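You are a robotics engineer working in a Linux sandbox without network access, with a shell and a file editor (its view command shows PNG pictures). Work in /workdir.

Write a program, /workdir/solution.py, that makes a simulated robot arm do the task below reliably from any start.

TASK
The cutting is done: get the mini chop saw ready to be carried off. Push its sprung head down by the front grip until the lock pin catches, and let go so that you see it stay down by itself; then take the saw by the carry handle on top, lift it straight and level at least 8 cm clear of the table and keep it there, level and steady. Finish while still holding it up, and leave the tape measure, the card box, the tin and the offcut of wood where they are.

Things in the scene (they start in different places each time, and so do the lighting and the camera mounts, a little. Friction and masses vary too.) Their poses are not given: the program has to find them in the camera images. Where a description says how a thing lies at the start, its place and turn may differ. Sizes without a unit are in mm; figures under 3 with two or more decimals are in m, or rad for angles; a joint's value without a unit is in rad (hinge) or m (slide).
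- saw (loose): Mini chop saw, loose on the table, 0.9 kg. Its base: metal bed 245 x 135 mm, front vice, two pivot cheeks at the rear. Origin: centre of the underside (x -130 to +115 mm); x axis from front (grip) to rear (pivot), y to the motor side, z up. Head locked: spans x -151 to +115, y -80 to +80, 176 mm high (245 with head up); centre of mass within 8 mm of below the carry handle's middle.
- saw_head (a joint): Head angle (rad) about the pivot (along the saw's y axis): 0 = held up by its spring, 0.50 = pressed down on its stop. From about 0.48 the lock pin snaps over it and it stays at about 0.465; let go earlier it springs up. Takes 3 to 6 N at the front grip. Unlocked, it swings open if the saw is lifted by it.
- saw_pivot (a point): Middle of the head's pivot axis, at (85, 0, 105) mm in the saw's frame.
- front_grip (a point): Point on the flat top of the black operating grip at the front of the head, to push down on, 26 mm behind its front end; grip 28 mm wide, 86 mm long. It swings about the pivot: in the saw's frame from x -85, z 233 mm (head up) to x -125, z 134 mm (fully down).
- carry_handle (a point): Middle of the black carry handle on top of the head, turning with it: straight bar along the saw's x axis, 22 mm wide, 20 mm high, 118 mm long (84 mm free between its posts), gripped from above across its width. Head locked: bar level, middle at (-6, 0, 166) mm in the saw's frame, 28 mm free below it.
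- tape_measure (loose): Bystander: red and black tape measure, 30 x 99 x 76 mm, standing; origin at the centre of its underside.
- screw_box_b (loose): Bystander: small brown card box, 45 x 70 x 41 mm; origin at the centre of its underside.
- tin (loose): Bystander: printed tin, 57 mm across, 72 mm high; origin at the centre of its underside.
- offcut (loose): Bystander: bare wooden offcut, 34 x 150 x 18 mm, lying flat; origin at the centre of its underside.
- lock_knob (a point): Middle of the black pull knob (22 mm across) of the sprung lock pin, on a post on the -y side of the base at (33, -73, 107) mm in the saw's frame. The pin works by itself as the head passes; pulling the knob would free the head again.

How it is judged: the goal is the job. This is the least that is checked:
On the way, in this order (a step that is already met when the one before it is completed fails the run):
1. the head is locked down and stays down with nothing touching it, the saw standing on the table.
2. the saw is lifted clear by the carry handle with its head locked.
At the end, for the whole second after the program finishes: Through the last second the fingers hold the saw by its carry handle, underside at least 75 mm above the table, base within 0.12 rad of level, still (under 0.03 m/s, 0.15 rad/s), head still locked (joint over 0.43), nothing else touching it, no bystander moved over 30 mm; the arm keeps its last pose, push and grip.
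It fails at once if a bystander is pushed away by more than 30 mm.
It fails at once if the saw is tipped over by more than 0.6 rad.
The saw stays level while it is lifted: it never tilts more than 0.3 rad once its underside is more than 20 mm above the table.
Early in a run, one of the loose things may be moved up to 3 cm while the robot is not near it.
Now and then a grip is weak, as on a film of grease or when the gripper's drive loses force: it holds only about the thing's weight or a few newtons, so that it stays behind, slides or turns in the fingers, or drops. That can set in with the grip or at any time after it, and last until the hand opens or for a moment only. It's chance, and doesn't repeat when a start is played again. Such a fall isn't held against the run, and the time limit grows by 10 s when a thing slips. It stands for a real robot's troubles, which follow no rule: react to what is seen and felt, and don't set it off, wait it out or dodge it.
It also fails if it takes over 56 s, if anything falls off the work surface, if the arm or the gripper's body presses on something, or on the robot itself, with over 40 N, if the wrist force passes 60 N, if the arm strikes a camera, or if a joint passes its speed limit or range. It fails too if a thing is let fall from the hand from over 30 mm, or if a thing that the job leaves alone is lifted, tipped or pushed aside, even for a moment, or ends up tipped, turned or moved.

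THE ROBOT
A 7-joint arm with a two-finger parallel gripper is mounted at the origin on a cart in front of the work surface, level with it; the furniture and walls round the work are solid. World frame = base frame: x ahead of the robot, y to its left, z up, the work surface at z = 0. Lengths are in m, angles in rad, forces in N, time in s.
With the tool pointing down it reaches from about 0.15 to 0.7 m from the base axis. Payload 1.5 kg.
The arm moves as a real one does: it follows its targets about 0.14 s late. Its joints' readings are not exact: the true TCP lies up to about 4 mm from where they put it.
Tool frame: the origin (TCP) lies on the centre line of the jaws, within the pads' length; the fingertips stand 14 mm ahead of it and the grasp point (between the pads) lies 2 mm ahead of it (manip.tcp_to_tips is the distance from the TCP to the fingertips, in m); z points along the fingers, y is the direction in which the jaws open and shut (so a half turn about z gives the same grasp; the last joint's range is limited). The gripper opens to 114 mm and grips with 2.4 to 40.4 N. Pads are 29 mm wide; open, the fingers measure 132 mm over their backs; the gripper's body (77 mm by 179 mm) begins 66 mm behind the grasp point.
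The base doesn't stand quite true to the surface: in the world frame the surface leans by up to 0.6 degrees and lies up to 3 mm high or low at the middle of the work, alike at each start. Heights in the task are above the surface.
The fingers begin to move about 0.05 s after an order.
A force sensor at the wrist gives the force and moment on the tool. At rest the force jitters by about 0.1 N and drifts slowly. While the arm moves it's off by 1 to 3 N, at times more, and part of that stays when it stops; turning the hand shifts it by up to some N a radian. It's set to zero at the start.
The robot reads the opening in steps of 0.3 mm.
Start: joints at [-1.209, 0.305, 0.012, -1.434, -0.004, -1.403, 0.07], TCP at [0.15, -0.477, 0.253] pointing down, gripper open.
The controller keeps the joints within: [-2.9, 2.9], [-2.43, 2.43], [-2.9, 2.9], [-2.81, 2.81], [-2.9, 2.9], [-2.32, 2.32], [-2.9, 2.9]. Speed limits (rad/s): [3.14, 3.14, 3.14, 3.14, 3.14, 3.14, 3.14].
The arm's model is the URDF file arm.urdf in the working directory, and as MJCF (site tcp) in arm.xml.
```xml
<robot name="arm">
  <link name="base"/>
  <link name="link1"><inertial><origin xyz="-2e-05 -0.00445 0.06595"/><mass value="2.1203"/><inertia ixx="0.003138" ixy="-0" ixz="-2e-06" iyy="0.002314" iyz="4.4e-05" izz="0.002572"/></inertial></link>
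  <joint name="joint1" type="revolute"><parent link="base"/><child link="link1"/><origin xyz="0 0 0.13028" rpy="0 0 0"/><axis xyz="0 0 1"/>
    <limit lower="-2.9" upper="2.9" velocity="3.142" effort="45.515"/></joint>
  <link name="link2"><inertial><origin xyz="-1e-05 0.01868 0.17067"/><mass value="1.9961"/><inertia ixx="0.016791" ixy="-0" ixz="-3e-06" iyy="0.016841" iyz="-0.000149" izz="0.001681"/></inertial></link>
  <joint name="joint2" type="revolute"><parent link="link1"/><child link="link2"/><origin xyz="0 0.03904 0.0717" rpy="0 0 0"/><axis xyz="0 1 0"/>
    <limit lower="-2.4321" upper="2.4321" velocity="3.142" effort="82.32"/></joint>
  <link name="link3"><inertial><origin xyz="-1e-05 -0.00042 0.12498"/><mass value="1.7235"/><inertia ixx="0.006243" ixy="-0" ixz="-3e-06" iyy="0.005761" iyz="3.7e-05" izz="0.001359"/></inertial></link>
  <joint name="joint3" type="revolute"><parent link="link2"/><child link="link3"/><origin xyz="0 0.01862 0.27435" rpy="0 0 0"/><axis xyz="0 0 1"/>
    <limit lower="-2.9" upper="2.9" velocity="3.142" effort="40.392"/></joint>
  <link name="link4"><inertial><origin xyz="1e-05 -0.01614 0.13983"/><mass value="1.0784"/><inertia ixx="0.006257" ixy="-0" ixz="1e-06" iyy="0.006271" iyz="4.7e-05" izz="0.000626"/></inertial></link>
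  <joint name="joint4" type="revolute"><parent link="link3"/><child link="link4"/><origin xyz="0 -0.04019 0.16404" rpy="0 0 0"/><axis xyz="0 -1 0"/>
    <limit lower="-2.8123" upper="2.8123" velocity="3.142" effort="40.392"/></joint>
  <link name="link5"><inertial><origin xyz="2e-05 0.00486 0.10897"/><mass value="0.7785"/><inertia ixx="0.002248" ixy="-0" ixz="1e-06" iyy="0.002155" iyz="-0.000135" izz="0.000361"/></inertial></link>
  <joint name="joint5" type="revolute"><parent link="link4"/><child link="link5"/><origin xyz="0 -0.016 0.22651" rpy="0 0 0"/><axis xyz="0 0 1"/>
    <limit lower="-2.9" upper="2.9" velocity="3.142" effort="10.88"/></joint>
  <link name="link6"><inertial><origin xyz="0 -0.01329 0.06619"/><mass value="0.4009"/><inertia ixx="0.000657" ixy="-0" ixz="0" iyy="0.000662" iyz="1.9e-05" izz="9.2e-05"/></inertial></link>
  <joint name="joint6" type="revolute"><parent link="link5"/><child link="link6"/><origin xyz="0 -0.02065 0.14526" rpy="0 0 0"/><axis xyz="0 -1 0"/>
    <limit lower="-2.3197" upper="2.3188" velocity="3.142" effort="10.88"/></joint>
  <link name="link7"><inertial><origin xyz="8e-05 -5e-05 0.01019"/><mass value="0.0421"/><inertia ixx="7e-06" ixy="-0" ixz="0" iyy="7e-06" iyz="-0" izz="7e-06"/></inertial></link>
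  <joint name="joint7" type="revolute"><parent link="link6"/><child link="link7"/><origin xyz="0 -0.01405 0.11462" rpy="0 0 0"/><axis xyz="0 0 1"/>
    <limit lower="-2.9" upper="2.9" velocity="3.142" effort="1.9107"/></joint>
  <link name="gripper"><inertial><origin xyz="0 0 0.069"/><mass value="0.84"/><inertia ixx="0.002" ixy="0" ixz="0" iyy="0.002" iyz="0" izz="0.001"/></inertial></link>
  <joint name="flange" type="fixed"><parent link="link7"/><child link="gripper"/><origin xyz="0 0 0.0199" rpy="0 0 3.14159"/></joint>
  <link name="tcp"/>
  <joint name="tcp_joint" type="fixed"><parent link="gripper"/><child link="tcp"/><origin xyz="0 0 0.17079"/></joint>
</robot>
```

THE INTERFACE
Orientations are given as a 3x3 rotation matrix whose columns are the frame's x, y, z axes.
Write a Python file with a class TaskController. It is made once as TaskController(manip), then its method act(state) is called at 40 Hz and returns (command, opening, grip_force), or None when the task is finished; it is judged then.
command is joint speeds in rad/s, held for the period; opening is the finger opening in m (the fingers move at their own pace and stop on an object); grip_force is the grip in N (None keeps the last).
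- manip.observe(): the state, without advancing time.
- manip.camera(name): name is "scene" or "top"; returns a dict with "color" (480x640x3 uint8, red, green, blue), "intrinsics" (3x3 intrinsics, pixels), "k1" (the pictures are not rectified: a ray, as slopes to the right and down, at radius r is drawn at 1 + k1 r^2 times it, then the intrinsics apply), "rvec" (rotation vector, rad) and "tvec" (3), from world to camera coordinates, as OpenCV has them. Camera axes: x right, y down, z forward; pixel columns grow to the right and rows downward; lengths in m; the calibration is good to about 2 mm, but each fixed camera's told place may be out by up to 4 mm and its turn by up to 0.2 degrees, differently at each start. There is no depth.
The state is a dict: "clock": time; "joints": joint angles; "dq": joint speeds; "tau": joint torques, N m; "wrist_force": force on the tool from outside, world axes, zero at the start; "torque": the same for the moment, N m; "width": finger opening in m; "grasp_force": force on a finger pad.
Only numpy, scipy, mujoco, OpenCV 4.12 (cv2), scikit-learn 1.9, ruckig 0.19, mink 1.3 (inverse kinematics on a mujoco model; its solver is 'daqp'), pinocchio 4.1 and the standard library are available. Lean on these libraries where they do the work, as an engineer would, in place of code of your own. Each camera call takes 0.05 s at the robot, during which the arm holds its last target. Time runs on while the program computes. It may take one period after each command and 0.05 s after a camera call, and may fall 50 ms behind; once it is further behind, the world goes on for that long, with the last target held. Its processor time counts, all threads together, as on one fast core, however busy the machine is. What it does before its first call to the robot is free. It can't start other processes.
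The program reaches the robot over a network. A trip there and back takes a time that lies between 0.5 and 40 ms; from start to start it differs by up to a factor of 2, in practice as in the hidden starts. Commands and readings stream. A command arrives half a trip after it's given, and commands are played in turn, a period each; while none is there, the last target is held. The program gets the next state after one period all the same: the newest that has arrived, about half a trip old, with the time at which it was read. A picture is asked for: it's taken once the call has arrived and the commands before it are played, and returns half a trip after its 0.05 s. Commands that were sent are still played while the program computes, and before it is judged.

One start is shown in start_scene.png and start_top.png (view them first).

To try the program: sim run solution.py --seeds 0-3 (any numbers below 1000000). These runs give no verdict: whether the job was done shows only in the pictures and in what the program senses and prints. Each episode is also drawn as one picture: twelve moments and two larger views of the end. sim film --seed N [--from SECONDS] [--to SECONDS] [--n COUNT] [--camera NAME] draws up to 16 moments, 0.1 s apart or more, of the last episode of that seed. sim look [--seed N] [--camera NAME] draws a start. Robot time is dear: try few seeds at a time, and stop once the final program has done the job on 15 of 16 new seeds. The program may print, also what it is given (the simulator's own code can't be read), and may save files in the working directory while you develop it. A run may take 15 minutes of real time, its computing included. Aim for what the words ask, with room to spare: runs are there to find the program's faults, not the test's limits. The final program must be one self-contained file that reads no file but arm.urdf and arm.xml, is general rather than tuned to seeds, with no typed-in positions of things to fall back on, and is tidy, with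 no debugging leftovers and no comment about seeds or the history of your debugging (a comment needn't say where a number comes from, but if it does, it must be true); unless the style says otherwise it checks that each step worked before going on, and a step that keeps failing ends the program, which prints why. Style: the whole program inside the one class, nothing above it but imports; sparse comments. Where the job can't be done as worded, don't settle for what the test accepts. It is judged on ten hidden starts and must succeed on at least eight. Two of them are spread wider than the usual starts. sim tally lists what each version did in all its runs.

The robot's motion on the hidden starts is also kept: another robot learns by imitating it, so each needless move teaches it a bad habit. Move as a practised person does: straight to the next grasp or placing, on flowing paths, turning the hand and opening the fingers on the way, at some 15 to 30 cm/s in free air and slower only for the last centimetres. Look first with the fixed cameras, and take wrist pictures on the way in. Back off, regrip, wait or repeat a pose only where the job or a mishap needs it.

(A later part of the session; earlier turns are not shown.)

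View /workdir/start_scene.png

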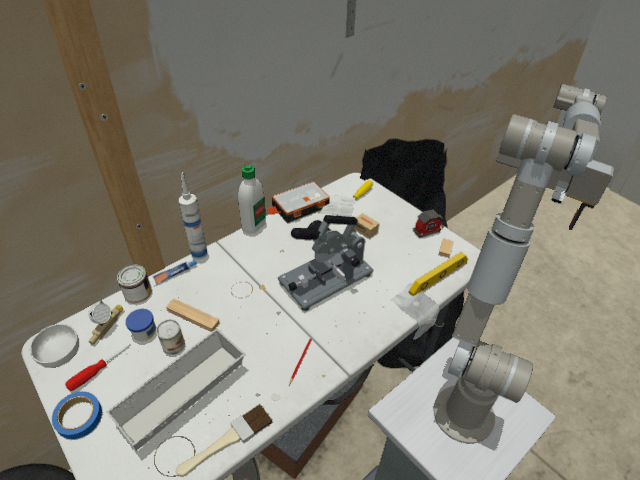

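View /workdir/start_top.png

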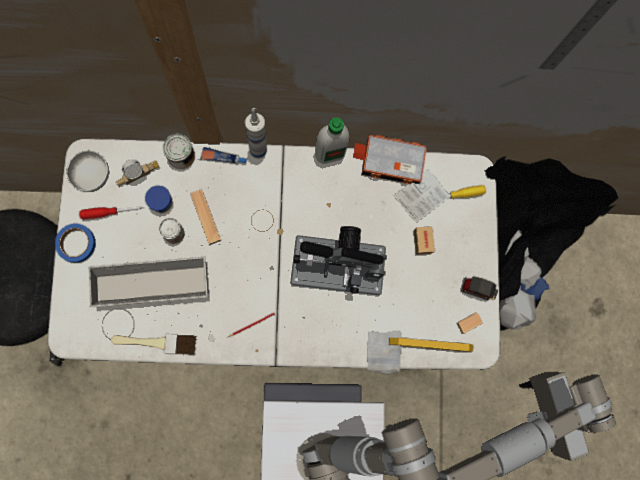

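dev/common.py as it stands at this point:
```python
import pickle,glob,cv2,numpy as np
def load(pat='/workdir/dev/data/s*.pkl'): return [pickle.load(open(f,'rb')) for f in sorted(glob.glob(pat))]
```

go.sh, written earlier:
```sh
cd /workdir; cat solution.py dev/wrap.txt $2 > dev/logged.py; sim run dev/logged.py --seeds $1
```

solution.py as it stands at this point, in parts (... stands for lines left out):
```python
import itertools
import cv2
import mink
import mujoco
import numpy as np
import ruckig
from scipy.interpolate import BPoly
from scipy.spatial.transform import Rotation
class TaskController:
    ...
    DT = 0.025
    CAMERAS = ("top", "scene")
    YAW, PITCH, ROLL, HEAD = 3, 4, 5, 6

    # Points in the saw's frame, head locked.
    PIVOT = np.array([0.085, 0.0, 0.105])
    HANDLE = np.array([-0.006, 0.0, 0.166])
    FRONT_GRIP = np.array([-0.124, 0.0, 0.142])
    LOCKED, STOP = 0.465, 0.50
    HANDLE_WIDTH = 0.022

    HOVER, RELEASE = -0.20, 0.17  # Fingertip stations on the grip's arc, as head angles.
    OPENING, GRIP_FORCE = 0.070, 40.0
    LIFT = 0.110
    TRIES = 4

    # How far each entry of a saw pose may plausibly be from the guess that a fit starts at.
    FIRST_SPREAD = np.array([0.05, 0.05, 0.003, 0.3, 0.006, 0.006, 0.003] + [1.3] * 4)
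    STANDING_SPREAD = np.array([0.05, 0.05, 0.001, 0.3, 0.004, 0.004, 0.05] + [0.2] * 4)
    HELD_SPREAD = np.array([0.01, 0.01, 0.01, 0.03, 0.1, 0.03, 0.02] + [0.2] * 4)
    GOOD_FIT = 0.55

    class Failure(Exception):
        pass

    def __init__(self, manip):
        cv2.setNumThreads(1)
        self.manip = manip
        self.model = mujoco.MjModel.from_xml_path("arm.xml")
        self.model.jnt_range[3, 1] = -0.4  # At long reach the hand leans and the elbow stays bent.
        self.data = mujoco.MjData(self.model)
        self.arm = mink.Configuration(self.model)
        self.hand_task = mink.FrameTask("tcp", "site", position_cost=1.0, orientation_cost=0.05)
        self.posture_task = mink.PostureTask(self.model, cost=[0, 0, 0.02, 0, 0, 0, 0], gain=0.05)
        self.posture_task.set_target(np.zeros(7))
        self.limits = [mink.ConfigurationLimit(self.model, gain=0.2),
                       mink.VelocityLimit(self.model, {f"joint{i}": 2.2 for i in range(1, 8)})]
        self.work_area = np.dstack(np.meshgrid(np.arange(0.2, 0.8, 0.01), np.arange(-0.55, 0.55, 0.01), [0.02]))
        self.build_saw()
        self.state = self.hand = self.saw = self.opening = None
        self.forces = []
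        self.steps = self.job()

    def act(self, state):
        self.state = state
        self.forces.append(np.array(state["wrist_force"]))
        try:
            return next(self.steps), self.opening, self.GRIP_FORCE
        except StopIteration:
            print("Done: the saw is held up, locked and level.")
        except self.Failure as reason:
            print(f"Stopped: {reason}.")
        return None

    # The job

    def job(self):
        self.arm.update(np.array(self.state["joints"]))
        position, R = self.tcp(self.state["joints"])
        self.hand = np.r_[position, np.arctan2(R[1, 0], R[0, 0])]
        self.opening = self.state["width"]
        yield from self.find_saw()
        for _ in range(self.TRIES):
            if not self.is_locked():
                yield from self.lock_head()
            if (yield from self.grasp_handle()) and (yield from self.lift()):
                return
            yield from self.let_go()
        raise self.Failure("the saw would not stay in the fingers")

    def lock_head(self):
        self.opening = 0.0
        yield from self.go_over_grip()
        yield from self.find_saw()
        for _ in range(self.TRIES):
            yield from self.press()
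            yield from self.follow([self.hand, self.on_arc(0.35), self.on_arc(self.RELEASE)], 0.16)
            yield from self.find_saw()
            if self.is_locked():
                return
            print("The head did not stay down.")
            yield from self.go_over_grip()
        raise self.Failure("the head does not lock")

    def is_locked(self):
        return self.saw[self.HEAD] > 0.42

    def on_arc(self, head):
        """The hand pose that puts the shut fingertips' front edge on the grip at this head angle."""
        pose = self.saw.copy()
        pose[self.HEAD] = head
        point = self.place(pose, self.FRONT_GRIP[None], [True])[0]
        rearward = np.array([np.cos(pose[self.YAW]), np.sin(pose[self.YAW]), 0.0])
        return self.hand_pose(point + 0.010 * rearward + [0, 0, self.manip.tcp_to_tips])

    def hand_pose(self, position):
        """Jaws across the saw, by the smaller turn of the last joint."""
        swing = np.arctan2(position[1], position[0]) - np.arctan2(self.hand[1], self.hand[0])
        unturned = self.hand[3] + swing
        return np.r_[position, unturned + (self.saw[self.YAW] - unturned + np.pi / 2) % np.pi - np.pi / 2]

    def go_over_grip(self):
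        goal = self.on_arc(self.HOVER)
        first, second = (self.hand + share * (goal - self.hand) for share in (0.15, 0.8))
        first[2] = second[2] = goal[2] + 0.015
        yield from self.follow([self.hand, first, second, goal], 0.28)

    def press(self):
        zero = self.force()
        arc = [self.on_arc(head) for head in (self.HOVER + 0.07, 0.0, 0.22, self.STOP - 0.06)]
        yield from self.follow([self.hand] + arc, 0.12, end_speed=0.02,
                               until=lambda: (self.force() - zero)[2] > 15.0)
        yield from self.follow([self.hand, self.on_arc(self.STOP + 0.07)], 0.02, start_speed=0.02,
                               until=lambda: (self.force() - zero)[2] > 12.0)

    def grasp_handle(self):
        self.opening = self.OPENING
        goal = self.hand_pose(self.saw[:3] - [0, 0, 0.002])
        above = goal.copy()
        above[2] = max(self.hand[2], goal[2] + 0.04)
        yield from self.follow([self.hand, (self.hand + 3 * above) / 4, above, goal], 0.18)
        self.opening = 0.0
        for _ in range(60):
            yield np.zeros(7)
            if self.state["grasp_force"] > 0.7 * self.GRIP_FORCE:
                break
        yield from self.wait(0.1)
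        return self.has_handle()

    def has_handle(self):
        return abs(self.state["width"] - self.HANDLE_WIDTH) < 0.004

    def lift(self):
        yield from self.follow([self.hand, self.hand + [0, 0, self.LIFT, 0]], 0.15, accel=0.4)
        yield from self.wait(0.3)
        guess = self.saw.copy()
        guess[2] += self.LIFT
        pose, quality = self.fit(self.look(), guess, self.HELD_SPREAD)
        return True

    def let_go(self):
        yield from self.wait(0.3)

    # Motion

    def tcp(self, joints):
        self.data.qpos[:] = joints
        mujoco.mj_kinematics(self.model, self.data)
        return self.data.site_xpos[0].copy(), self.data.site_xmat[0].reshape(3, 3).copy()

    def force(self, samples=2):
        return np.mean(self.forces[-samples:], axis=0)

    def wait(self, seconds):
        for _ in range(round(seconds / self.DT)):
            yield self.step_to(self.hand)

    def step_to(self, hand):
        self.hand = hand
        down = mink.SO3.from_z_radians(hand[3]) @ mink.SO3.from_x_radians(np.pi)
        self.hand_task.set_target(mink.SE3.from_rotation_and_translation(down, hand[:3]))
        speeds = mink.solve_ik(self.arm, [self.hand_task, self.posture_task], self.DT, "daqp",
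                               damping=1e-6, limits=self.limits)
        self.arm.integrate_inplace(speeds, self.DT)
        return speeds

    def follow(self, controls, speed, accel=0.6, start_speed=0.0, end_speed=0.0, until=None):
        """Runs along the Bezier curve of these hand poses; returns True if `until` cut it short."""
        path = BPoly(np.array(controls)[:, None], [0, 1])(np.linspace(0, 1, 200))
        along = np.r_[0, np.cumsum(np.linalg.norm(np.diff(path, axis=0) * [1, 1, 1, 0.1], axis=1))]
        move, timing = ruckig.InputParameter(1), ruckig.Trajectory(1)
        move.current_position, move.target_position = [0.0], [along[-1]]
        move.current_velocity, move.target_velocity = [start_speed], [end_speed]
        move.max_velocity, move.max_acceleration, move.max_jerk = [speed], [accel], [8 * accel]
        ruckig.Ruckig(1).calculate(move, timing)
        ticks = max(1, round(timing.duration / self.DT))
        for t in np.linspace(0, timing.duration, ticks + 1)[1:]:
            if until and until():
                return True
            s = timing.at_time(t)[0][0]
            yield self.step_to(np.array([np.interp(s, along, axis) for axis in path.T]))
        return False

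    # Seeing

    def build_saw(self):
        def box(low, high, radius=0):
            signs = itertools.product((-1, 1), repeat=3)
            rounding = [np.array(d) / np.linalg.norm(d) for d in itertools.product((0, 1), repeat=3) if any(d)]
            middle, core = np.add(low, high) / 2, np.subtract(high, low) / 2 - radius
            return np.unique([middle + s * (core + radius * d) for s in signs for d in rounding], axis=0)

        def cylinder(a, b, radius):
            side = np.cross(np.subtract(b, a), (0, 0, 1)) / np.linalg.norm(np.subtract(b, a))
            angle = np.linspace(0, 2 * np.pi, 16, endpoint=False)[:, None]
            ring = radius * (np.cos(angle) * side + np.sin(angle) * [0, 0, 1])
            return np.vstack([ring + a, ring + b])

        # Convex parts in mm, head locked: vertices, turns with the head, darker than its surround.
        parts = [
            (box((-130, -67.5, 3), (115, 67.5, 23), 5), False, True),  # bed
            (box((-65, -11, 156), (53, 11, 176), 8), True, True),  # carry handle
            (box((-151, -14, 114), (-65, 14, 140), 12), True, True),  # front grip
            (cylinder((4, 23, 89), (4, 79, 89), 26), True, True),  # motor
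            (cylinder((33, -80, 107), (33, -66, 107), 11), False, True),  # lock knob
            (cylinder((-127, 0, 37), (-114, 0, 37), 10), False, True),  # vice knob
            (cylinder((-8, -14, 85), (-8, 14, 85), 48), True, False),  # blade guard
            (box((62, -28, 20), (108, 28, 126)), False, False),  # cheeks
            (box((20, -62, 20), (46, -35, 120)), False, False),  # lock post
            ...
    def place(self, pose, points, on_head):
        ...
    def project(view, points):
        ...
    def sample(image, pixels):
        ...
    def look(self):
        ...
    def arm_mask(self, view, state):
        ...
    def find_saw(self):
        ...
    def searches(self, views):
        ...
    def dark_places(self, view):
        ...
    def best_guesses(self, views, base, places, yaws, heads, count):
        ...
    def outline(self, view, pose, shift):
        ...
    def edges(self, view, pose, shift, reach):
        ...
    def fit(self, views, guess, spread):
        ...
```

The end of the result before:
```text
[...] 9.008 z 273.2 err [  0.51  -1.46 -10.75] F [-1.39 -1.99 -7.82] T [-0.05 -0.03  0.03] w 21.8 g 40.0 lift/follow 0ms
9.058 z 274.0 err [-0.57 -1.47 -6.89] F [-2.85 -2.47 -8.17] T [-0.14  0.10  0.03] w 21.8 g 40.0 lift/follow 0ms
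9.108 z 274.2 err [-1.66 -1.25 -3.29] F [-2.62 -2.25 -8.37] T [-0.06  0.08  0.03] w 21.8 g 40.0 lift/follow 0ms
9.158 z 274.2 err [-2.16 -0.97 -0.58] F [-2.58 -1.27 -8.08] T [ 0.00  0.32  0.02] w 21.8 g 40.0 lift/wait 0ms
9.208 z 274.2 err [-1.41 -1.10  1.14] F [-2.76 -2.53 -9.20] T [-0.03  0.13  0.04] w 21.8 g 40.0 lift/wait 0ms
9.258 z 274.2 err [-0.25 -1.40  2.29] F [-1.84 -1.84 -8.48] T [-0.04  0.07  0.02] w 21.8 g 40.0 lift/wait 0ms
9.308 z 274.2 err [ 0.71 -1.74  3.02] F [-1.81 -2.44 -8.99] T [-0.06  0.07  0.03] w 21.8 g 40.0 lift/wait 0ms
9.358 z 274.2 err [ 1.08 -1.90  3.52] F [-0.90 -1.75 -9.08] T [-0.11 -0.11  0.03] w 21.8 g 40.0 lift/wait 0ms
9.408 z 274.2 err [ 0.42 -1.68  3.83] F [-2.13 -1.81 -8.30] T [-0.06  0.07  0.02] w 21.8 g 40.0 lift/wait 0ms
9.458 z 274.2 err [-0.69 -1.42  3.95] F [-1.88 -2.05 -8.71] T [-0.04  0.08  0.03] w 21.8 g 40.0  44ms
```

```bash
cd /workdir; sim film --seed 0 --from 2.4 --to 5.4 --n 16 --camera scene; cd dev; python - <<'E'
from common import *
np.set_printoptions(precision=1,suppress=True,linewidth=200,sign=' ',floatmode='fixed')
for f in ('565_79','638_-83'):
    log,looks,fits=pickle.load(open('data/r_%s.pkl'%f,'rb'))
    print([l[0]['clock'] for l in looks])
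    for l in log[:6]+log[100::8]: print('%.2f'%l['clock'],(l['joints']-l['q'])*1e3,(l['tcp']-l['hand'][:3])*1e3,l['wrist_force'],l['ph'])
E
```

```text
picture: /workdir/pics/part_0_0.png
[0.1, 2.875, 6.2583, 9.5583]
0.00 [-2.9  4.4  0.7  6.4  3.8 -8.3 -2.8] [-0.0 -0.0 -0.0] [ 0.0  0.0  0.0] lock_head/go_over_grip/follow
0.25 [-4.0  4.6  1.4  6.2  3.6 -8.2 -2.9] [-0.3 -0.0 -0.2] [-0.4 -0.1 -0.7] lock_head/go_over_grip/follow
0.28 [-5.1  4.6  2.1  6.1  3.6 -7.9 -2.2] [-0.4 -0.2 -0.2] [ 0.0 -0.2 -0.4] lock_head/go_over_grip/follow
0.30 [-6.5  4.9  2.7  5.9  3.2 -7.2 -1.2] [-0.9 -0.6 -0.4] [-0.4  0.2 -0.2] lock_head/go_over_grip/follow
0.33 [-8.0  5.5  3.1  5.6  1.8 -5.6  0.9] [-1.7 -1.3 -0.8] [-0.4  0.2 -0.1] lock_head/go_over_grip/follow
0.35 [-9.7  6.1  3.3  5.1  0.3 -2.6  3.5] [-2.5 -2.4 -1.3] [-0.5  0.4 -0.3] lock_head/go_over_grip/follow
2.73 [ -2.7 -18.9  -0.8 -11.6  -2.4  -0.2  15.5] [-5.9 -1.3  6.3] [-1.2 -1.0 -1.7] lock_head/go_over_grip/follow
3.02 [  5.7  -2.7  -2.8  16.2  -2.9 -12.7   4.2] [ 1.3  0.7  7.8] [-1.7 -2.0 -0.3] lock_head/press/follow
3.23 [ 19.8  10.4  -2.4  58.6  -3.0 -40.2  15.5] [ 10.3   6.7  16.2] [-0.6 -2.9 -0.0] lock_head/press/follow
3.42 [ 18.3   7.6  -3.0  60.1  -3.2 -53.6  17.7] [  7.4   5.9  18.2] [-2.4 -1.9  0.2] lock_head/press/follow
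3.62 [ 16.3   1.9  -3.1  58.0  -4.0 -55.3  22.6] [  6.7   4.4  20.4] [-2.3 -2.1  1.8] lock_head/press/follow
3.83 [ 14.5  -3.8  -3.4  54.2  -4.0 -55.6  22.5] [  6.0   3.3  21.8] [-1.6 -1.2  4.7] lock_head/press/follow
4.03 [ 13.9 -11.5  -3.3  47.5  -3.8 -51.7  16.7] [  5.7   3.0  23.2] [-2.7 -0.1  5.8] lock_head/press/follow
4.22 [  7.5 -12.5  -2.9  23.7  -1.0 -24.3   8.2] [  3.8   1.1  15.1] [-0.8 -0.9  3.2] lock_head/press/follow
4.42 [ 3.5 -8.6 -2.7 11.6 -0.2 -9.5  3.4] [ 2.4 -0.4  8.7] [-1.2  1.0  2.9] lock_head/press/follow
4.62 [ 2.8 -7.3 -2.6 10.7 -0.8 -8.9  2.6] [ 2.1 -0.7  7.7] [-0.5  1.1  3.0] lock_head/press/follow
4.83 [ 1.5 -6.5 -3.2  9.9 -5.1 -9.6 -5.7] [ 0.8 -2.6  7.1] [-0.9 -0.3  1.4] lock_head/press/follow
5.03 [  1.0  -7.0  -2.8  10.5  -4.8 -10.5  -1.2] [ 0.9 -2.7  7.6] [-0.8  0.4  3.1] lock_head/press/follow
5.22 [  1.5  -9.1  -2.8  13.1  -4.8 -14.7  -0.6] [ 1.0 -2.5  9.5] [-1.1  0.8  9.9] lock_head/press/follow
5.42 [ 0.1 -6.8 -2.8  5.0 -4.8 -3.3 -2.1] [ 0.5 -3.0  5.6] [-2.2  1.8 15.7] lock_head/follow
5.62 [ -9.1   9.6  -2.9 -34.4  -4.8  49.2  -8.6] [ -3.4  -6.9 -16.8] [ 0.1 -0.4  1.8] lock_head/follow
5.83 [-20.3  13.4  -3.5 -54.7  -6.1  53.4 -11.0] [-11.7 -11.1 -26.2] [-1.5 -2.4 -0.5] lock_head/follow
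6.03 [-13.6   6.3  -3.7 -31.3  -6.5  28.6  -5.9] [ -7.5  -9.2 -14.3] [-1.8 -1.4  0.5] lock_head/follow
6.33 [-1.9 -3.2 -3.7  0.4 -4.2 -1.9  0.2] [-2.0 -3.7  2.1] [-2.1 -2.0 -0.3] grasp_handle/follow
6.53 [-23.3 -25.1  -5.0 -22.8  -4.9   2.3 -16.9] [-14.0 -13.1   5.6] [-3.0 -3.9 -0.4] grasp_handle/follow
6.73 [-37.1 -47.1  -3.0 -46.2  -3.0   7.5 -32.2] [-22.5 -18.2   9.7] [-2.4 -2.7  0.1] grasp_handle/follow
6.93 [-21.2 -43.3  -2.4   2.1  -2.9 -35.9 -19.8] [-13.8 -11.7  25.9] [-1.9 -1.7  1.3] grasp_handle/follow
7.13 [  1.5 -18.9  -1.3  32.7  -2.8 -37.1  -2.7] [ 2.0 -1.0 23.0] [-1.6 -2.2  0.5] grasp_handle/follow
7.33 [  1.7  -6.0  -1.2  11.0  -2.7 -11.2   1.0] [ 1.2 -0.7  7.6] [-1.8 -2.1 -1.0] grasp_handle
7.53 [-0.7 -4.9 -1.9  6.2 -3.0 -4.1  1.4] [ 0.8 -2.5  5.3] [-1.6 -1.5 -0.4] grasp_handle
7.73 [-1.7 -4.9 -2.6  5.3 -3.2 -3.5  1.5] [ 0.4 -3.4  5.0] [-1.6 -1.2 -0.4] grasp_handle
7.93 [-1.0 -4.8 -2.9  5.2 -3.6 -4.4 -0.3] [ 0.1 -3.2  4.9] [-1.5 -1.8  0.1] lift/follow
8.13 [-0.1 -1.1 -3.4 -4.5 -4.4  9.0  0.4] [ 0.1 -3.2 -0.7] [-1.5 -2.7 -0.3] lift/follow
8.33 [  0.6  12.4  -3.0 -35.4  -1.0  40.5  13.2] [ -2.4  -1.0 -19.8] [-1.6 -3.0 -9.4] lift/follow
8.53 [  3.9  14.7  -3.0 -48.5  -1.0  59.8  10.7] [  0.2   0.4 -26.1] [-1.1 -0.6 -9.9] lift/follow
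8.73 [  4.0   9.5  -3.1 -53.2  -1.8  53.2   2.9] [ -1.8   0.6 -25.0] [-1.7 -1.5 -8.3] lift/follow
8.93 [  2.1   4.5  -3.1 -36.7  -1.8  41.6   2.7] [  0.8  -1.0 -16.0] [-3.1 -2.0 -8.2] lift/follow
9.13 [ 1.3 -0.6 -3.2 -6.3 -2.3  1.4  3.3] [-2.1 -1.1 -1.8] [-2.5 -1.9 -7.8] lift/follow
9.33 [ 1.3 -3.1 -3.1  3.3 -3.0  2.5  2.3] [ 1.0 -1.9  3.3] [-1.0 -1.9 -9.1] lift/wait
[0.1, 3.3667, 6.875, 10.225]
0.00 [-2.9  4.4  0.7  6.4  3.8 -8.3 -2.9] [-0.0 -0.0 -0.0] [ 0.0  0.0  0.0] lock_head/go_over_grip/follow
0.22 [-4.0  4.5  1.5  6.3  4.0 -8.4 -3.1] [-0.2 -0.0 -0.1] [ 0.4  0.5 -0.3] lock_head/go_over_grip/follow
0.24 [-4.9  4.8  2.1  6.3  3.5 -8.2 -3.2] [-0.4 -0.2 -0.3] [ 0.2  0.5 -0.6] lock_head/go_over_grip/follow
0.27 [-6.3  5.2  2.7  6.4  3.2 -7.3 -3.5] [-0.7 -0.7 -0.4] [ 0.1  0.7 -0.7] lock_head/go_over_grip/follow
0.29 [-8.0  5.9  3.3  6.8  2.1 -5.5 -3.5] [-1.3 -1.7 -0.6] [ 0.3  0.1 -0.3] lock_head/go_over_grip/follow
0.32 [-9.9  6.9  3.4  7.1  0.4 -3.4 -3.9] [-2.3 -2.9 -1.0] [-0.2 -0.2  0.0] lock_head/go_over_grip/follow
2.69 [-59.6 -79.6  -1.4 -97.1  -3.5  19.3 -30.0] [-33.5 -34.5   7.6] [ 0.2 -0.3  0.5] lock_head/go_over_grip/follow
2.89 [-41.6 -74.0  -1.2 -93.4  -3.4  22.9 -18.0] [-27.0 -27.7   8.4] [-0.3  1.3  0.0] lock_head/go_over_grip/follow
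3.09 [-13.5 -45.0  -1.1 -53.1  -2.6  14.8  -5.6] [-14.1 -11.0   7.5] [ 0.2  0.9 -1.7] lock_head/go_over_grip/follow
3.39 [ 3.2 -9.6 -2.0 -0.8 -2.9 -2.2  2.1] [-1.7 -0.1  5.8] [ 0.3  0.3 -0.4] lock_head/press/follow
3.59 [  1.8 -19.9  -2.8   1.8  -2.9 -18.1   2.2] [-6.5 -1.9 13.1] [ 0.3  0.9 -0.7] lock_head/press/follow
3.79 [-13.9  -0.9  -2.8  60.7  -3.1 -45.9  -9.1] [  5.2 -10.3  23.4] [ 2.5  1.0  0.5] lock_head/press/follow
3.99 [-16.0  10.6  -3.5  70.5  -3.0 -60.7 -14.1] [  6.1 -11.7  19.9] [-1.6  1.3  2.4] lock_head/press/follow
4.19 [-12.9   8.4  -3.6  67.6  -3.8 -64.6 -16.4] [  5.3 -10.0  20.1] [-2.8 -0.2  4.4] lock_head/press/follow
4.39 [-12.3   3.0  -3.7  62.8  -4.2 -64.3 -15.4] [ 5.1 -9.8 21.4] [-2.7 -0.2  6.8] lock_head/press/follow
4.59 [-10.4  -0.6  -3.7  44.6  -4.3 -48.2 -10.7] [ 4.1 -8.8 16.7] [-1.7 -0.6  4.4] lock_head/press/follow
4.79 [ -3.8  -2.2  -3.8  16.6 -10.2 -17.8  -2.3] [ 2.4 -6.9  7.8] [-1.6 -0.9  3.7] lock_head/press/follow
4.99 [ -1.4  -5.1  -7.8  12.2  -7.3 -12.3  -0.3] [ 2.2 -6.8  8.0] [-1.5 -2.1  3.9] lock_head/press/follow
5.19 [ -1.0  -7.1  -8.1  11.2  -7.2 -11.5   0.3] [ 2.1 -6.6  8.9] [-1.0 -2.9  4.0] lock_head/press/follow
5.39 [-0.8 -9.3 -5.2 11.3 -5.5 -9.6  0.8] [ 2.8 -4.4 10.0] [-0.4 -3.2  3.0] lock_head/press/follow
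5.59 [  1.0 -10.1   0.7  11.9  -0.9  -8.6   1.8] [  2.8   1.3  10.2] [ 0.9 -0.4  3.2] lock_head/press/follow
5.79 [  1.3  -9.5   1.1  13.5  -2.2 -11.0   1.5] [  2.8   1.3  10.4] [ 0.4 -0.9  9.3] lock_head/press/follow
5.99 [ 3.2 -9.4 -0.5  7.7 -2.0 -3.4  2.7] [ 2.6  1.6  8.4] [-2.3 -0.3 16.4] lock_head/follow
6.19 [  9.5   0.6  -0.1 -32.3  -2.2  44.2   8.7] [ -0.5   5.0 -11.8] [ 0.7 -1.0  3.0] lock_head/follow
6.39 [ 17.8   6.2   1.6 -61.4   7.4  57.8  20.4] [ -8.2  12.4 -26.2] [-0.8  0.8 -0.4] lock_head/follow
6.59 [ 16.0   2.5   1.6 -46.8   8.0  45.0  17.5] [ -5.0  12.2 -19.0] [-0.2  0.7 -0.4] lock_head/follow
6.90 [ 3.3 -1.1 -0.3  0.2  0.9  0.5  4.9] [-0.1  2.1  0.7] [ 0.3  0.5 -0.7] grasp_handle/follow
7.10 [ 15.5 -18.6  -1.7 -19.7  -1.2   5.3  15.7] [-6.4  7.3  4.2] [-0.1  0.8 -0.8] grasp_handle/follow
7.30 [ 37.5 -50.3  -2.2 -59.9  -2.6  18.9  33.8] [-17.0  19.5   9.3] [-0.1 -0.5 -1.0] grasp_handle/follow
7.50 [ 35.3 -58.0  -2.7 -54.1  -2.7   5.0  34.0] [-17.7  19.2  17.5] [ 0.3  0.0  1.1] grasp_handle/follow
7.70 [  7.1 -30.7  -3.9  24.3  -5.4 -40.3  12.8] [-3.7  0.8 29.6] [ 1.4 -2.0  0.6] grasp_handle/follow
7.90 [ -0.0  -9.8  -3.9  22.8  -3.7 -18.5   3.0] [ 2.7 -3.0 15.3] [ 1.1  0.4 -0.4] grasp_handle/follow
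8.10 [ 0.1 -5.1 -3.9  7.7 -3.3 -6.6  1.8] [ 0.8 -2.9  6.6] [ 0.1  0.6  0.0] grasp_handle
8.30 [ 0.0 -4.9 -3.8  5.7 -3.4 -3.5  1.7] [ 1.1 -2.9  5.7] [ 0.2  0.6  0.1] grasp_handle
8.50 [ 0.1 -4.6 -3.2  5.2 -4.2 -4.5  1.9] [ 0.6 -2.8  5.3] [-0.4 -1.0 -0.2] grasp_handle/wait
8.70 [ 0.1 -4.2 -3.2  3.0 -4.0 -1.8  1.9] [ 0.6 -2.8  4.2] [ 0.1  0.2 -0.2] lift/follow
8.90 [  0.2   1.2  -3.3 -22.9  -4.2  29.1   2.0] [ 0.7 -2.8 -8.8] [ 0.8 -0.9 -4.2] lift/follow
9.10 [  3.5   8.5  -1.4 -53.4  -0.4  42.9   2.5] [ -5.0   1.3 -25.2] [ -2.7  -0.2 -10.0] lift/follow
9.30 [  6.2   7.3  -1.1 -62.5  -0.6  65.4   0.2] [  0.8   3.4 -28.0] [ 1.3  1.3 -8.7] lift/follow
9.50 [  3.9   1.0  -1.1 -63.7  -0.9  54.8  -0.7] [ -1.0   1.7 -24.2] [-0.1  0.5 -9.9] lift/follow
9.70 [  1.8  -3.8  -1.2 -29.4  -1.3  26.9  -0.6] [ 0.3  0.3 -8.2] [ 0.8  0.1 -7.8] lift/follow
9.90 [ 2.2 -4.0 -1.1 -0.9 -2.2 -1.9 -0.2] [-1.1  0.3  2.4] [-0.0  0.3 -9.1] lift/wait
10.10 [ 1.9 -4.0 -1.0  3.8 -2.7  0.5  0.9] [ 0.8  0.0  4.2] [ 1.0  0.6 -9.1] lift/wait
```

View /workdir/pics/part_0_0.png

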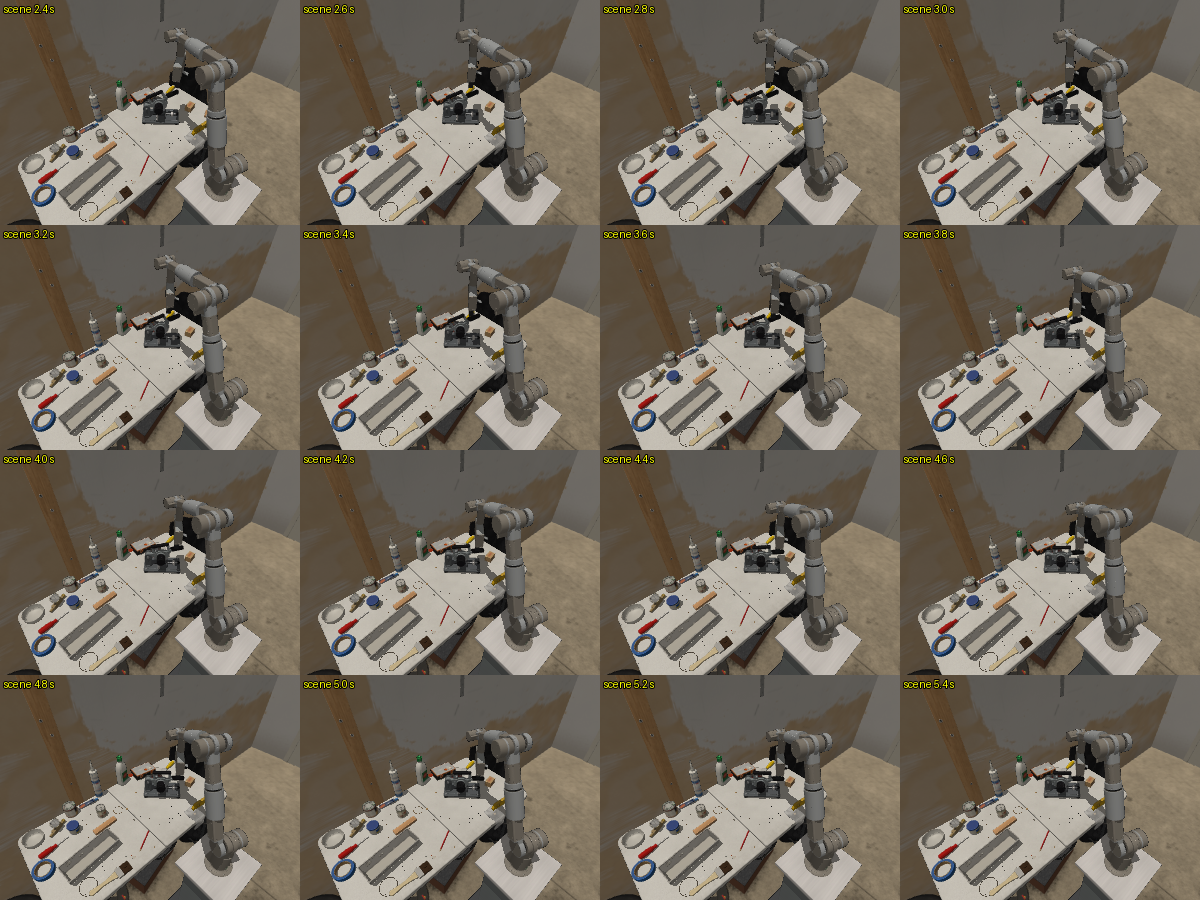

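```bash
cd /workdir; python -c "
import cv2,numpy as np
a=cv2.imread('pics/part_0_0.png')
t=[cv2.resize(a[225*r+70:225*r+135,300*c+130:300*c+200],None,fx=6,fy=5,interpolation=cv2.INTER_CUBIC) for r in range(4) for c in range(4)]
for x in t: cv2.line(x,(72,0),(72,400),(0,0,255),1)
cv2.imwrite('/tmp/z.png',np.vstack([np.hstack(t[i:i+4]) for i in range(0,16,4)]))"
```

View /tmp/z.png

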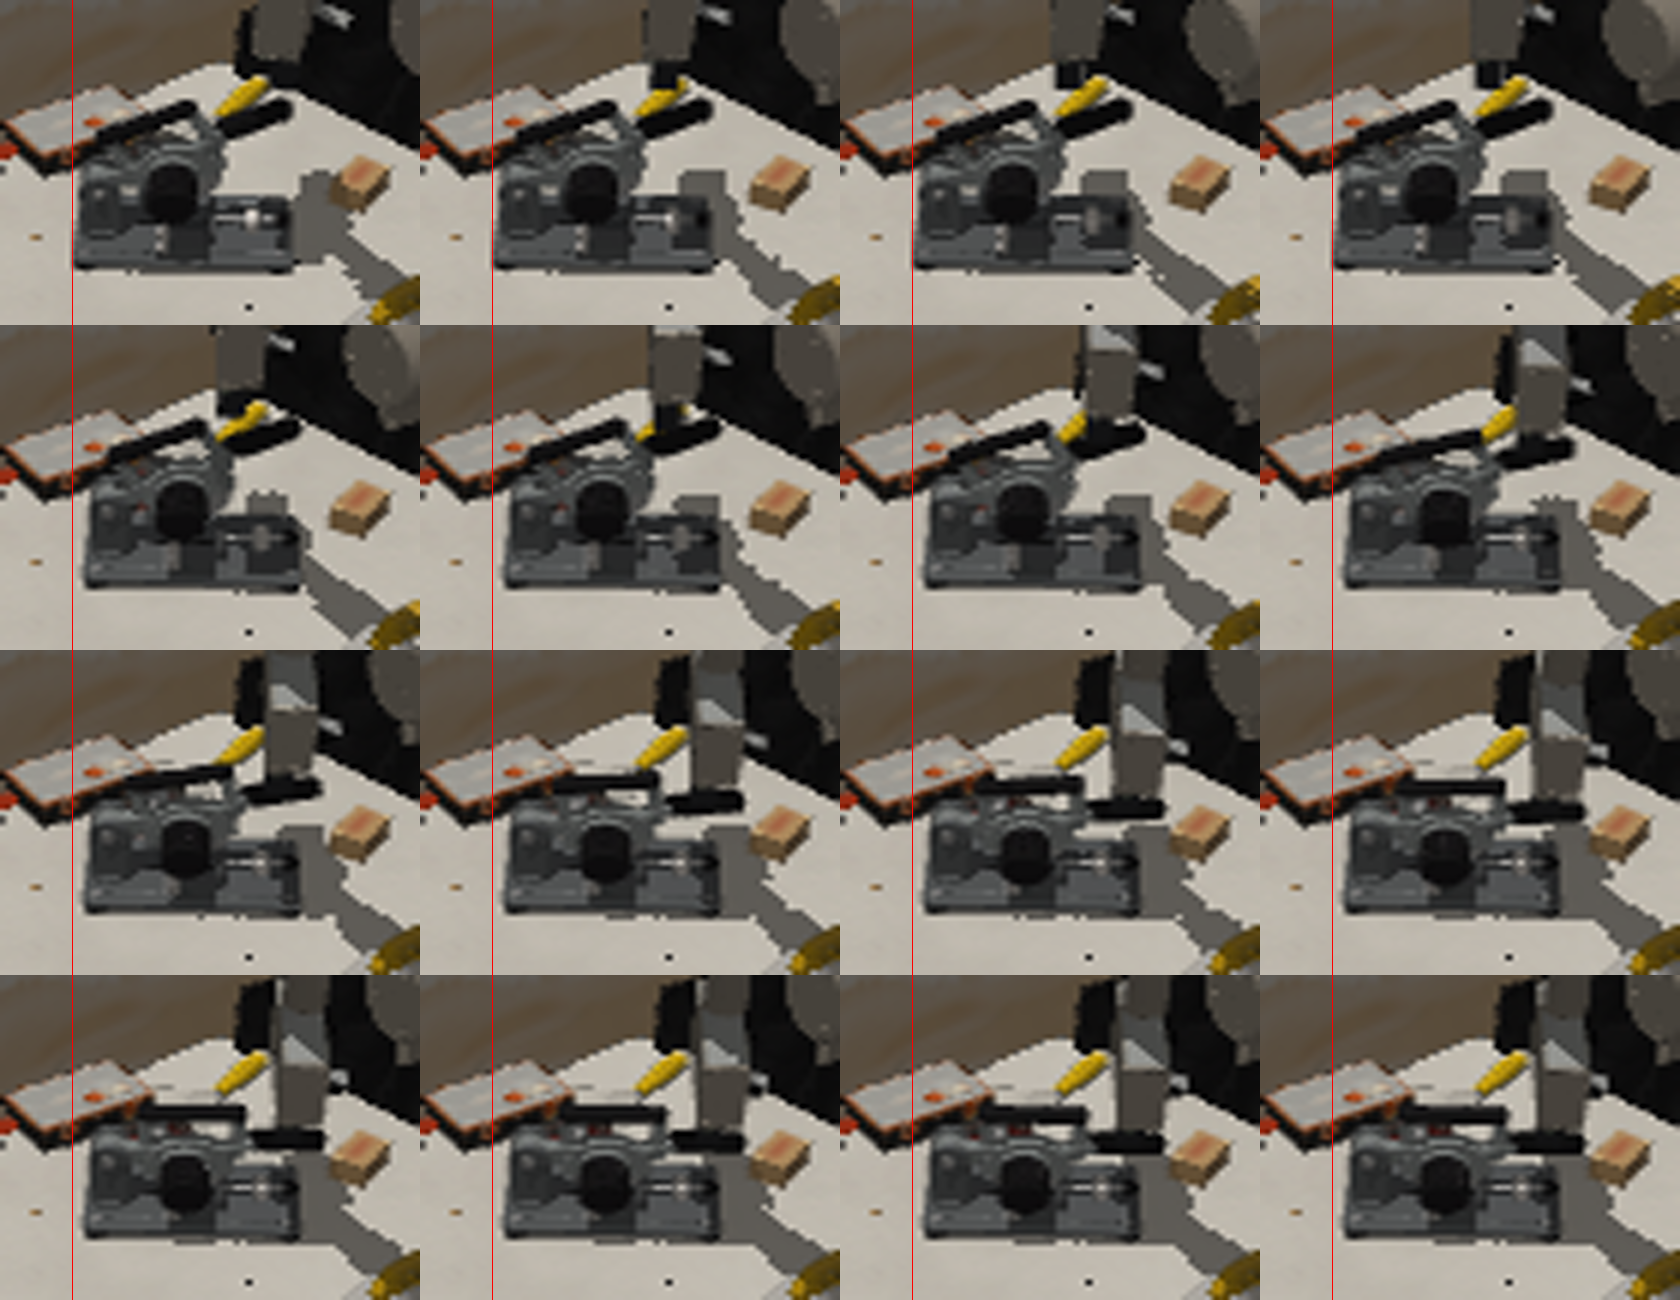

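```bash
cd /workdir; python - <<'E'
s=open('solution.py').read()
a=s.index("    # The job\n"); b=s.index("    # Motion\n")
s=s[:a]+'''    # The job

    def job(self):
        self.arm.update(np.array(self.state["joints"]))
        position, R = self.tcp(self.state["joints"])
        self.step_to(np.r_[position, np.arctan2(R[1, 0], R[0, 0])])
        self.trim_to_readings()
        self.opening = self.state["width"]
        yield from self.find_saw()
        for attempt in range(self.TRIES):
            if not self.is_locked(self.saw):
                if attempt:
                    yield from self.rise_clear()
                yield from self.lock_head()
            yield from self.grasp_handle()
            low, unloaded = self.hand, self.force(4)
            trouble = self.grip_trouble() or (yield from self.lift(unloaded)) or (yield from self.check_hold(unloaded))
            if not trouble:
                return
            print(f"Letting go: {trouble}.")
            yield from self.set_down(low, unloaded)
            yield from self.find_saw()
        raise self.Failure("the saw will not stay level in the fingers")

    def lock_head(self):
        self.opening = 0.0
        goal = self.on_arc(self.HOVER)
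        first, second = (self.hand + share * (goal - self.hand) for share in (0.15, 0.8))
        first[2] = second[2] = goal[2] + 0.015
        yield from self.follow([self.hand, first, second, goal], 0.28)
        for attempt in range(self.TRIES):
            yield from self.find_saw()
            self.trim_to_readings()
            if (yield from self.press(self.STOP_FORCE + 3.0 * attempt)):
                yield from self.follow([self.hand, self.on_arc(0.35), self.on_arc(self.RELEASE)], 0.16)
                yield from self.find_saw()
                if self.is_locked(self.saw):
                    return
            print("The head is not locked yet.")
            yield from self.rise_clear()
        raise self.Failure("the head does not lock")

    def press(self, stop_force):
        """Pushes the grip along its arc until the stop is felt; False if the fingers are off the grip."""
        free = self.force(4)
        pushing_below = self.on_arc(0.12)[2]

        def at_stop():
            return self.force() - free > stop_force

        def off_grip():
            untouched = self.force(6) - free < 1.5 and max(self.pad_forces[-6:]) < 0.5
            return untouched and self.height() < pushing_below

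        def over():
            return at_stop() or off_grip()

        arc = [self.on_arc(head) for head in np.linspace(self.HOVER + 0.06, self.STOP - 0.05, 8)]
        if not (yield from self.follow([self.hand] + arc, 0.13, end_speed=self.CREEP, until=over)):
            yield from self.follow([self.hand, self.on_arc(self.STOP + 0.11)], self.CREEP,
                                   start_speed=self.CREEP, until=over)
        return not off_grip()

    def rise_clear(self):
        clear = self.hand.copy()
        clear[2] = max(clear[2], self.on_arc(self.HOVER)[2])
        yield from self.follow([self.hand, clear], 0.16)

    def grasp_handle(self):
        self.opening = self.OPENING
        goal = self.hand_pose(self.saw[:3])
        above = goal.copy()
        above[2] = max(self.hand[2], goal[2])
        yield from self.follow([self.hand, (self.hand + 3 * above) / 4, above, goal], 0.18)
        self.opening = 0.0
        yield from self.wait(1.0, until=lambda: min(self.pad_forces[-3:]) > 0.7 * self.GRIP_FORCE)

    def lift(self, unloaded):
        """Lifts straight up; returns what went wrong, if anything."""
        airborne_above = self.height() + 0.015

        def trouble():
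            return self.load_trouble(unloaded) if self.height() > airborne_above else self.grip_trouble()

        yield from self.follow([self.hand, self.hand + [0, 0, self.LIFT, 0]], 0.15, accel=0.2, until=trouble)
        return trouble()

    def check_hold(self, unloaded):
        """Lets the saw come to rest and checks it by feel and sight; returns what is wrong, if anything."""
        yield from self.wait(2.5, until=lambda: self.load_trouble(unloaded))
        if trouble := self.load_trouble(unloaded):
            return trouble
        expected = self.saw + self.LIFT * np.eye(len(self.saw))[2]
        pose, quality = self.fit(self.look(), expected, self.HELD_SPREAD)
        if quality < self.FAIR_FIT or not self.is_locked(pose):
            return "the saw is not seen hanging locked under the hand"
        if np.hypot(pose[self.PITCH], pose[self.ROLL]) > 0.07:
            return "the saw has turned in the fingers"
        if pose[2] < expected[2] - 0.010:
            return "the saw has slid down the fingers"
        yield from self.wait(self.DT)
        return self.load_trouble(unloaded)

    def set_down(self, low, unloaded):
        def over():
            return not self.has_handle() or self.force() - unloaded > 2.0

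        if self.has_handle() and self.hand[2] > low[2]:
            near = low + [0, 0, 0.03, 0]
            high = self.hand[2] > near[2] + 0.005
            if not (high and (yield from self.follow([self.hand, near], 0.15, end_speed=self.CREEP, until=over))):
                yield from self.follow([self.hand, low], self.CREEP, start_speed=high * self.CREEP, until=over)
        self.opening = self.OPENING
        yield from self.wait(1.0, until=lambda: self.state["width"] > self.OPENING - 0.005)

    def is_locked(self, pose):
        return pose[self.HEAD] > 0.40

    def has_handle(self):
        return abs(self.state["width"] - self.HANDLE_WIDTH) < 0.004

    def grip_trouble(self):
        if not self.has_handle():
            return "the handle is not between the fingers"
        if max(self.pad_forces[-4:]) < 0.5 * self.GRIP_FORCE:
            return "the grip is weak"
        return None

    def load_trouble(self, unloaded):
        if unloaded - self.force(4) < 0.4 * self.WEIGHT:
            return "the saw's weight is not on the hand"
        return self.grip_trouble()

    def on_arc(self, head):
        """The hand pose that puts the shut fingertips' front edge on the grip at this head angle."""
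        pose = self.saw.copy()
        pose[self.HEAD] = head
        point = self.place(pose, self.FRONT_GRIP[None], [True])[0]
        rearward = np.array([np.cos(pose[self.YAW]), np.sin(pose[self.YAW]), 0.0])
        return self.hand_pose(point + 0.010 * rearward + [0, 0, self.manip.tcp_to_tips])

    def hand_pose(self, position):
        """Jaws across the saw, by the smaller turn of the last joint."""
        swing = np.arctan2(position[1], position[0]) - np.arctan2(self.hand[1], self.hand[0])
        unturned = self.hand[3] + swing
        return np.r_[position, unturned + (self.saw[self.YAW] - unturned + np.pi / 2) % np.pi - np.pi / 2]

'''+s[b:]
s=s.replace('''    def force(self, samples=2):
        return np.mean(self.forces[-samples:], axis=0)

    def wait(self, seconds):
        for _ in range(round(seconds / self.DT)):
            yield self.step_to(self.hand)
''','''    def height(self):
        return self.tcp(self.state["joints"])[0][2]

    def force(self, samples=2):
        """Upward force on the hand, averaged over the last readings."""
        return np.mean(self.forces[-samples:])

    def trim_to_readings(self):
        """With the arm all but at rest, notes its offset from the plan; step_to works that off."""
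        state = self.manip.observe()
        self.trim = self.arm.q - (state["joints"] + 0.05 * np.asarray(state["dq"]))

    def wait(self, seconds, until=None):
        for _ in range(round(seconds / self.DT)):
            yield self.step_to(self.hand)
            if until and until():
                return
''')
s=s.replace('''        self.arm.integrate_inplace(speeds, self.DT)
        return speeds
''','''        self.arm.integrate_inplace(speeds, self.DT)
        correction = 0.1 * self.trim
        self.trim -= correction
        return speeds + correction / self.DT
''')
s=s.replace('''        self.forces = []
''','''        self.trim = np.zeros(7)
        self.forces, self.pad_forces = [], []
''').replace('''        self.forces.append(np.array(state["wrist_force"]))
''','''        self.forces.append(state["wrist_force"][2])
        self.pad_forces.append(state["grasp_force"])
''').replace('''    HANDLE_WIDTH = 0.022
''','''    HANDLE_WIDTH, WEIGHT = 0.022, 8.8
''').replace('''    OPENING, GRIP_FORCE = 0.070, 40.0
''','''    OPENING, GRIP_FORCE = 0.062, 40.0
    CREEP, STOP_FORCE = 0.03, 10.0
''').replace("GOOD_FIT = 0.55","GOOD_FIT, FAIR_FIT = 0.6, 0.45")
open('solution.py','w').write(s)
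E
rm dev/data/r_*; bash dev/go.sh 2-4
```

```text
seed 2: ran (13.02 s, 0.13 s of it while the program computed)
  peaks (forces smoothed over 0.04 s; joint_speed as a share of its limit): {'wrist_N': 16.95, 'joint_speed': 0.2}
  printed:
    t=0.00 [ 0.6056 -0.056   0.1652 -0.2981  0.0027 -0.0021 -0.0005] q=0.89
    t=0.00 [ 0.6012 -0.0558  0.1652  2.845  -0.0006  0.0003  0.0001] q=0.49
    t=0.00 [ 0.5678 -0.5408  0.1648 -3.1394  0.0002  0.0003 -0.0001] q=0.28
    t=3.01 [ 0.6196 -0.0454  0.1651 -0.2994  0.0026 -0.003  -0.0063] q=0.88
    t=5.73 [ 0.6198 -0.045   0.165  -0.2971  0.0025 -0.0032  0.4713] q=0.92
    t=11.59 [ 0.622  -0.0424  0.2746 -0.2966 -0.0008  0.      0.4742] q=0.87
    Done: the saw is held up, locked and level.
    /workdir/dev/data/r_605_-29.pkl
seed 3: ran (13.07 s, 0.08 s of it while the program computed)
  peaks (forces smoothed over 0.04 s; joint_speed as a share of its limit): {'wrist_N': 17.56, 'joint_speed': 0.33}
  printed:
    t=0.00 [ 0.5798 -0.0541  0.1674  1.7854  0.0024  0.0055 -0.0007] q=0.87
    t=0.00 [ 0.5795 -0.0578  0.1669 -1.3543  0.     -0.0016 -0.0003] q=0.53
    t=0.00 [ 0.5793 -0.053   0.1677  1.7843  0.0032  0.0054 -0.0008] q=0.85
    t=2.86 [ 0.6002 -0.0623  0.1675  1.783   0.0026  0.0056 -0.0227] q=0.87
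    t=5.78 [ 0.6002 -0.0623  0.1676  1.7897  0.0028  0.0053  0.4461] q=0.81
    t=11.64 [ 0.598  -0.0606  0.2845  1.8014 -0.0176 -0.0038  0.45  ] q=0.77
    Done: the saw is held up, locked and level.
    /workdir/dev/data/r_579_178.pkl
seed 4: ran (12.99 s, 0.08 s of it while the program computed)
  peaks (forces smoothed over 0.04 s; joint_speed as a share of its limit): {'wrist_N': 16.25, 'joint_speed': 0.28}
  printed:
    t=0.00 [ 0.6015 -0.074   0.1673  1.3975  0.0032  0.0053 -0.0008] q=0.89
    t=0.00 [ 0.6001 -0.0779  0.1672 -1.7469  0.     -0.0037 -0.0001] q=0.52
    t=0.00 [ 0.6014 -0.0737  0.1674  1.3969  0.0036  0.0052 -0.0008] q=0.89
    t=2.83 [ 0.6197 -0.0829  0.1674  1.4041  0.0033  0.0057 -0.0069] q=0.88
    t=5.71 [ 0.6192 -0.0833  0.1673  1.4049  0.0023  0.0057  0.4609] q=0.87
    t=11.57 [ 0.6155 -0.0843  0.2787  1.409  -0.0155  0.0128  0.4686] q=0.85
    Done: the saw is held up, locked and level.
    /workdir/dev/data/r_601_139.pkl
seed 2 drawn, picture: /workdir/pics/film_17_2.png
seed 3 drawn, picture: /workdir/pics/film_17_3.png
seed 4 drawn, picture: /workdir/pics/film_17_4.png
3 run
```

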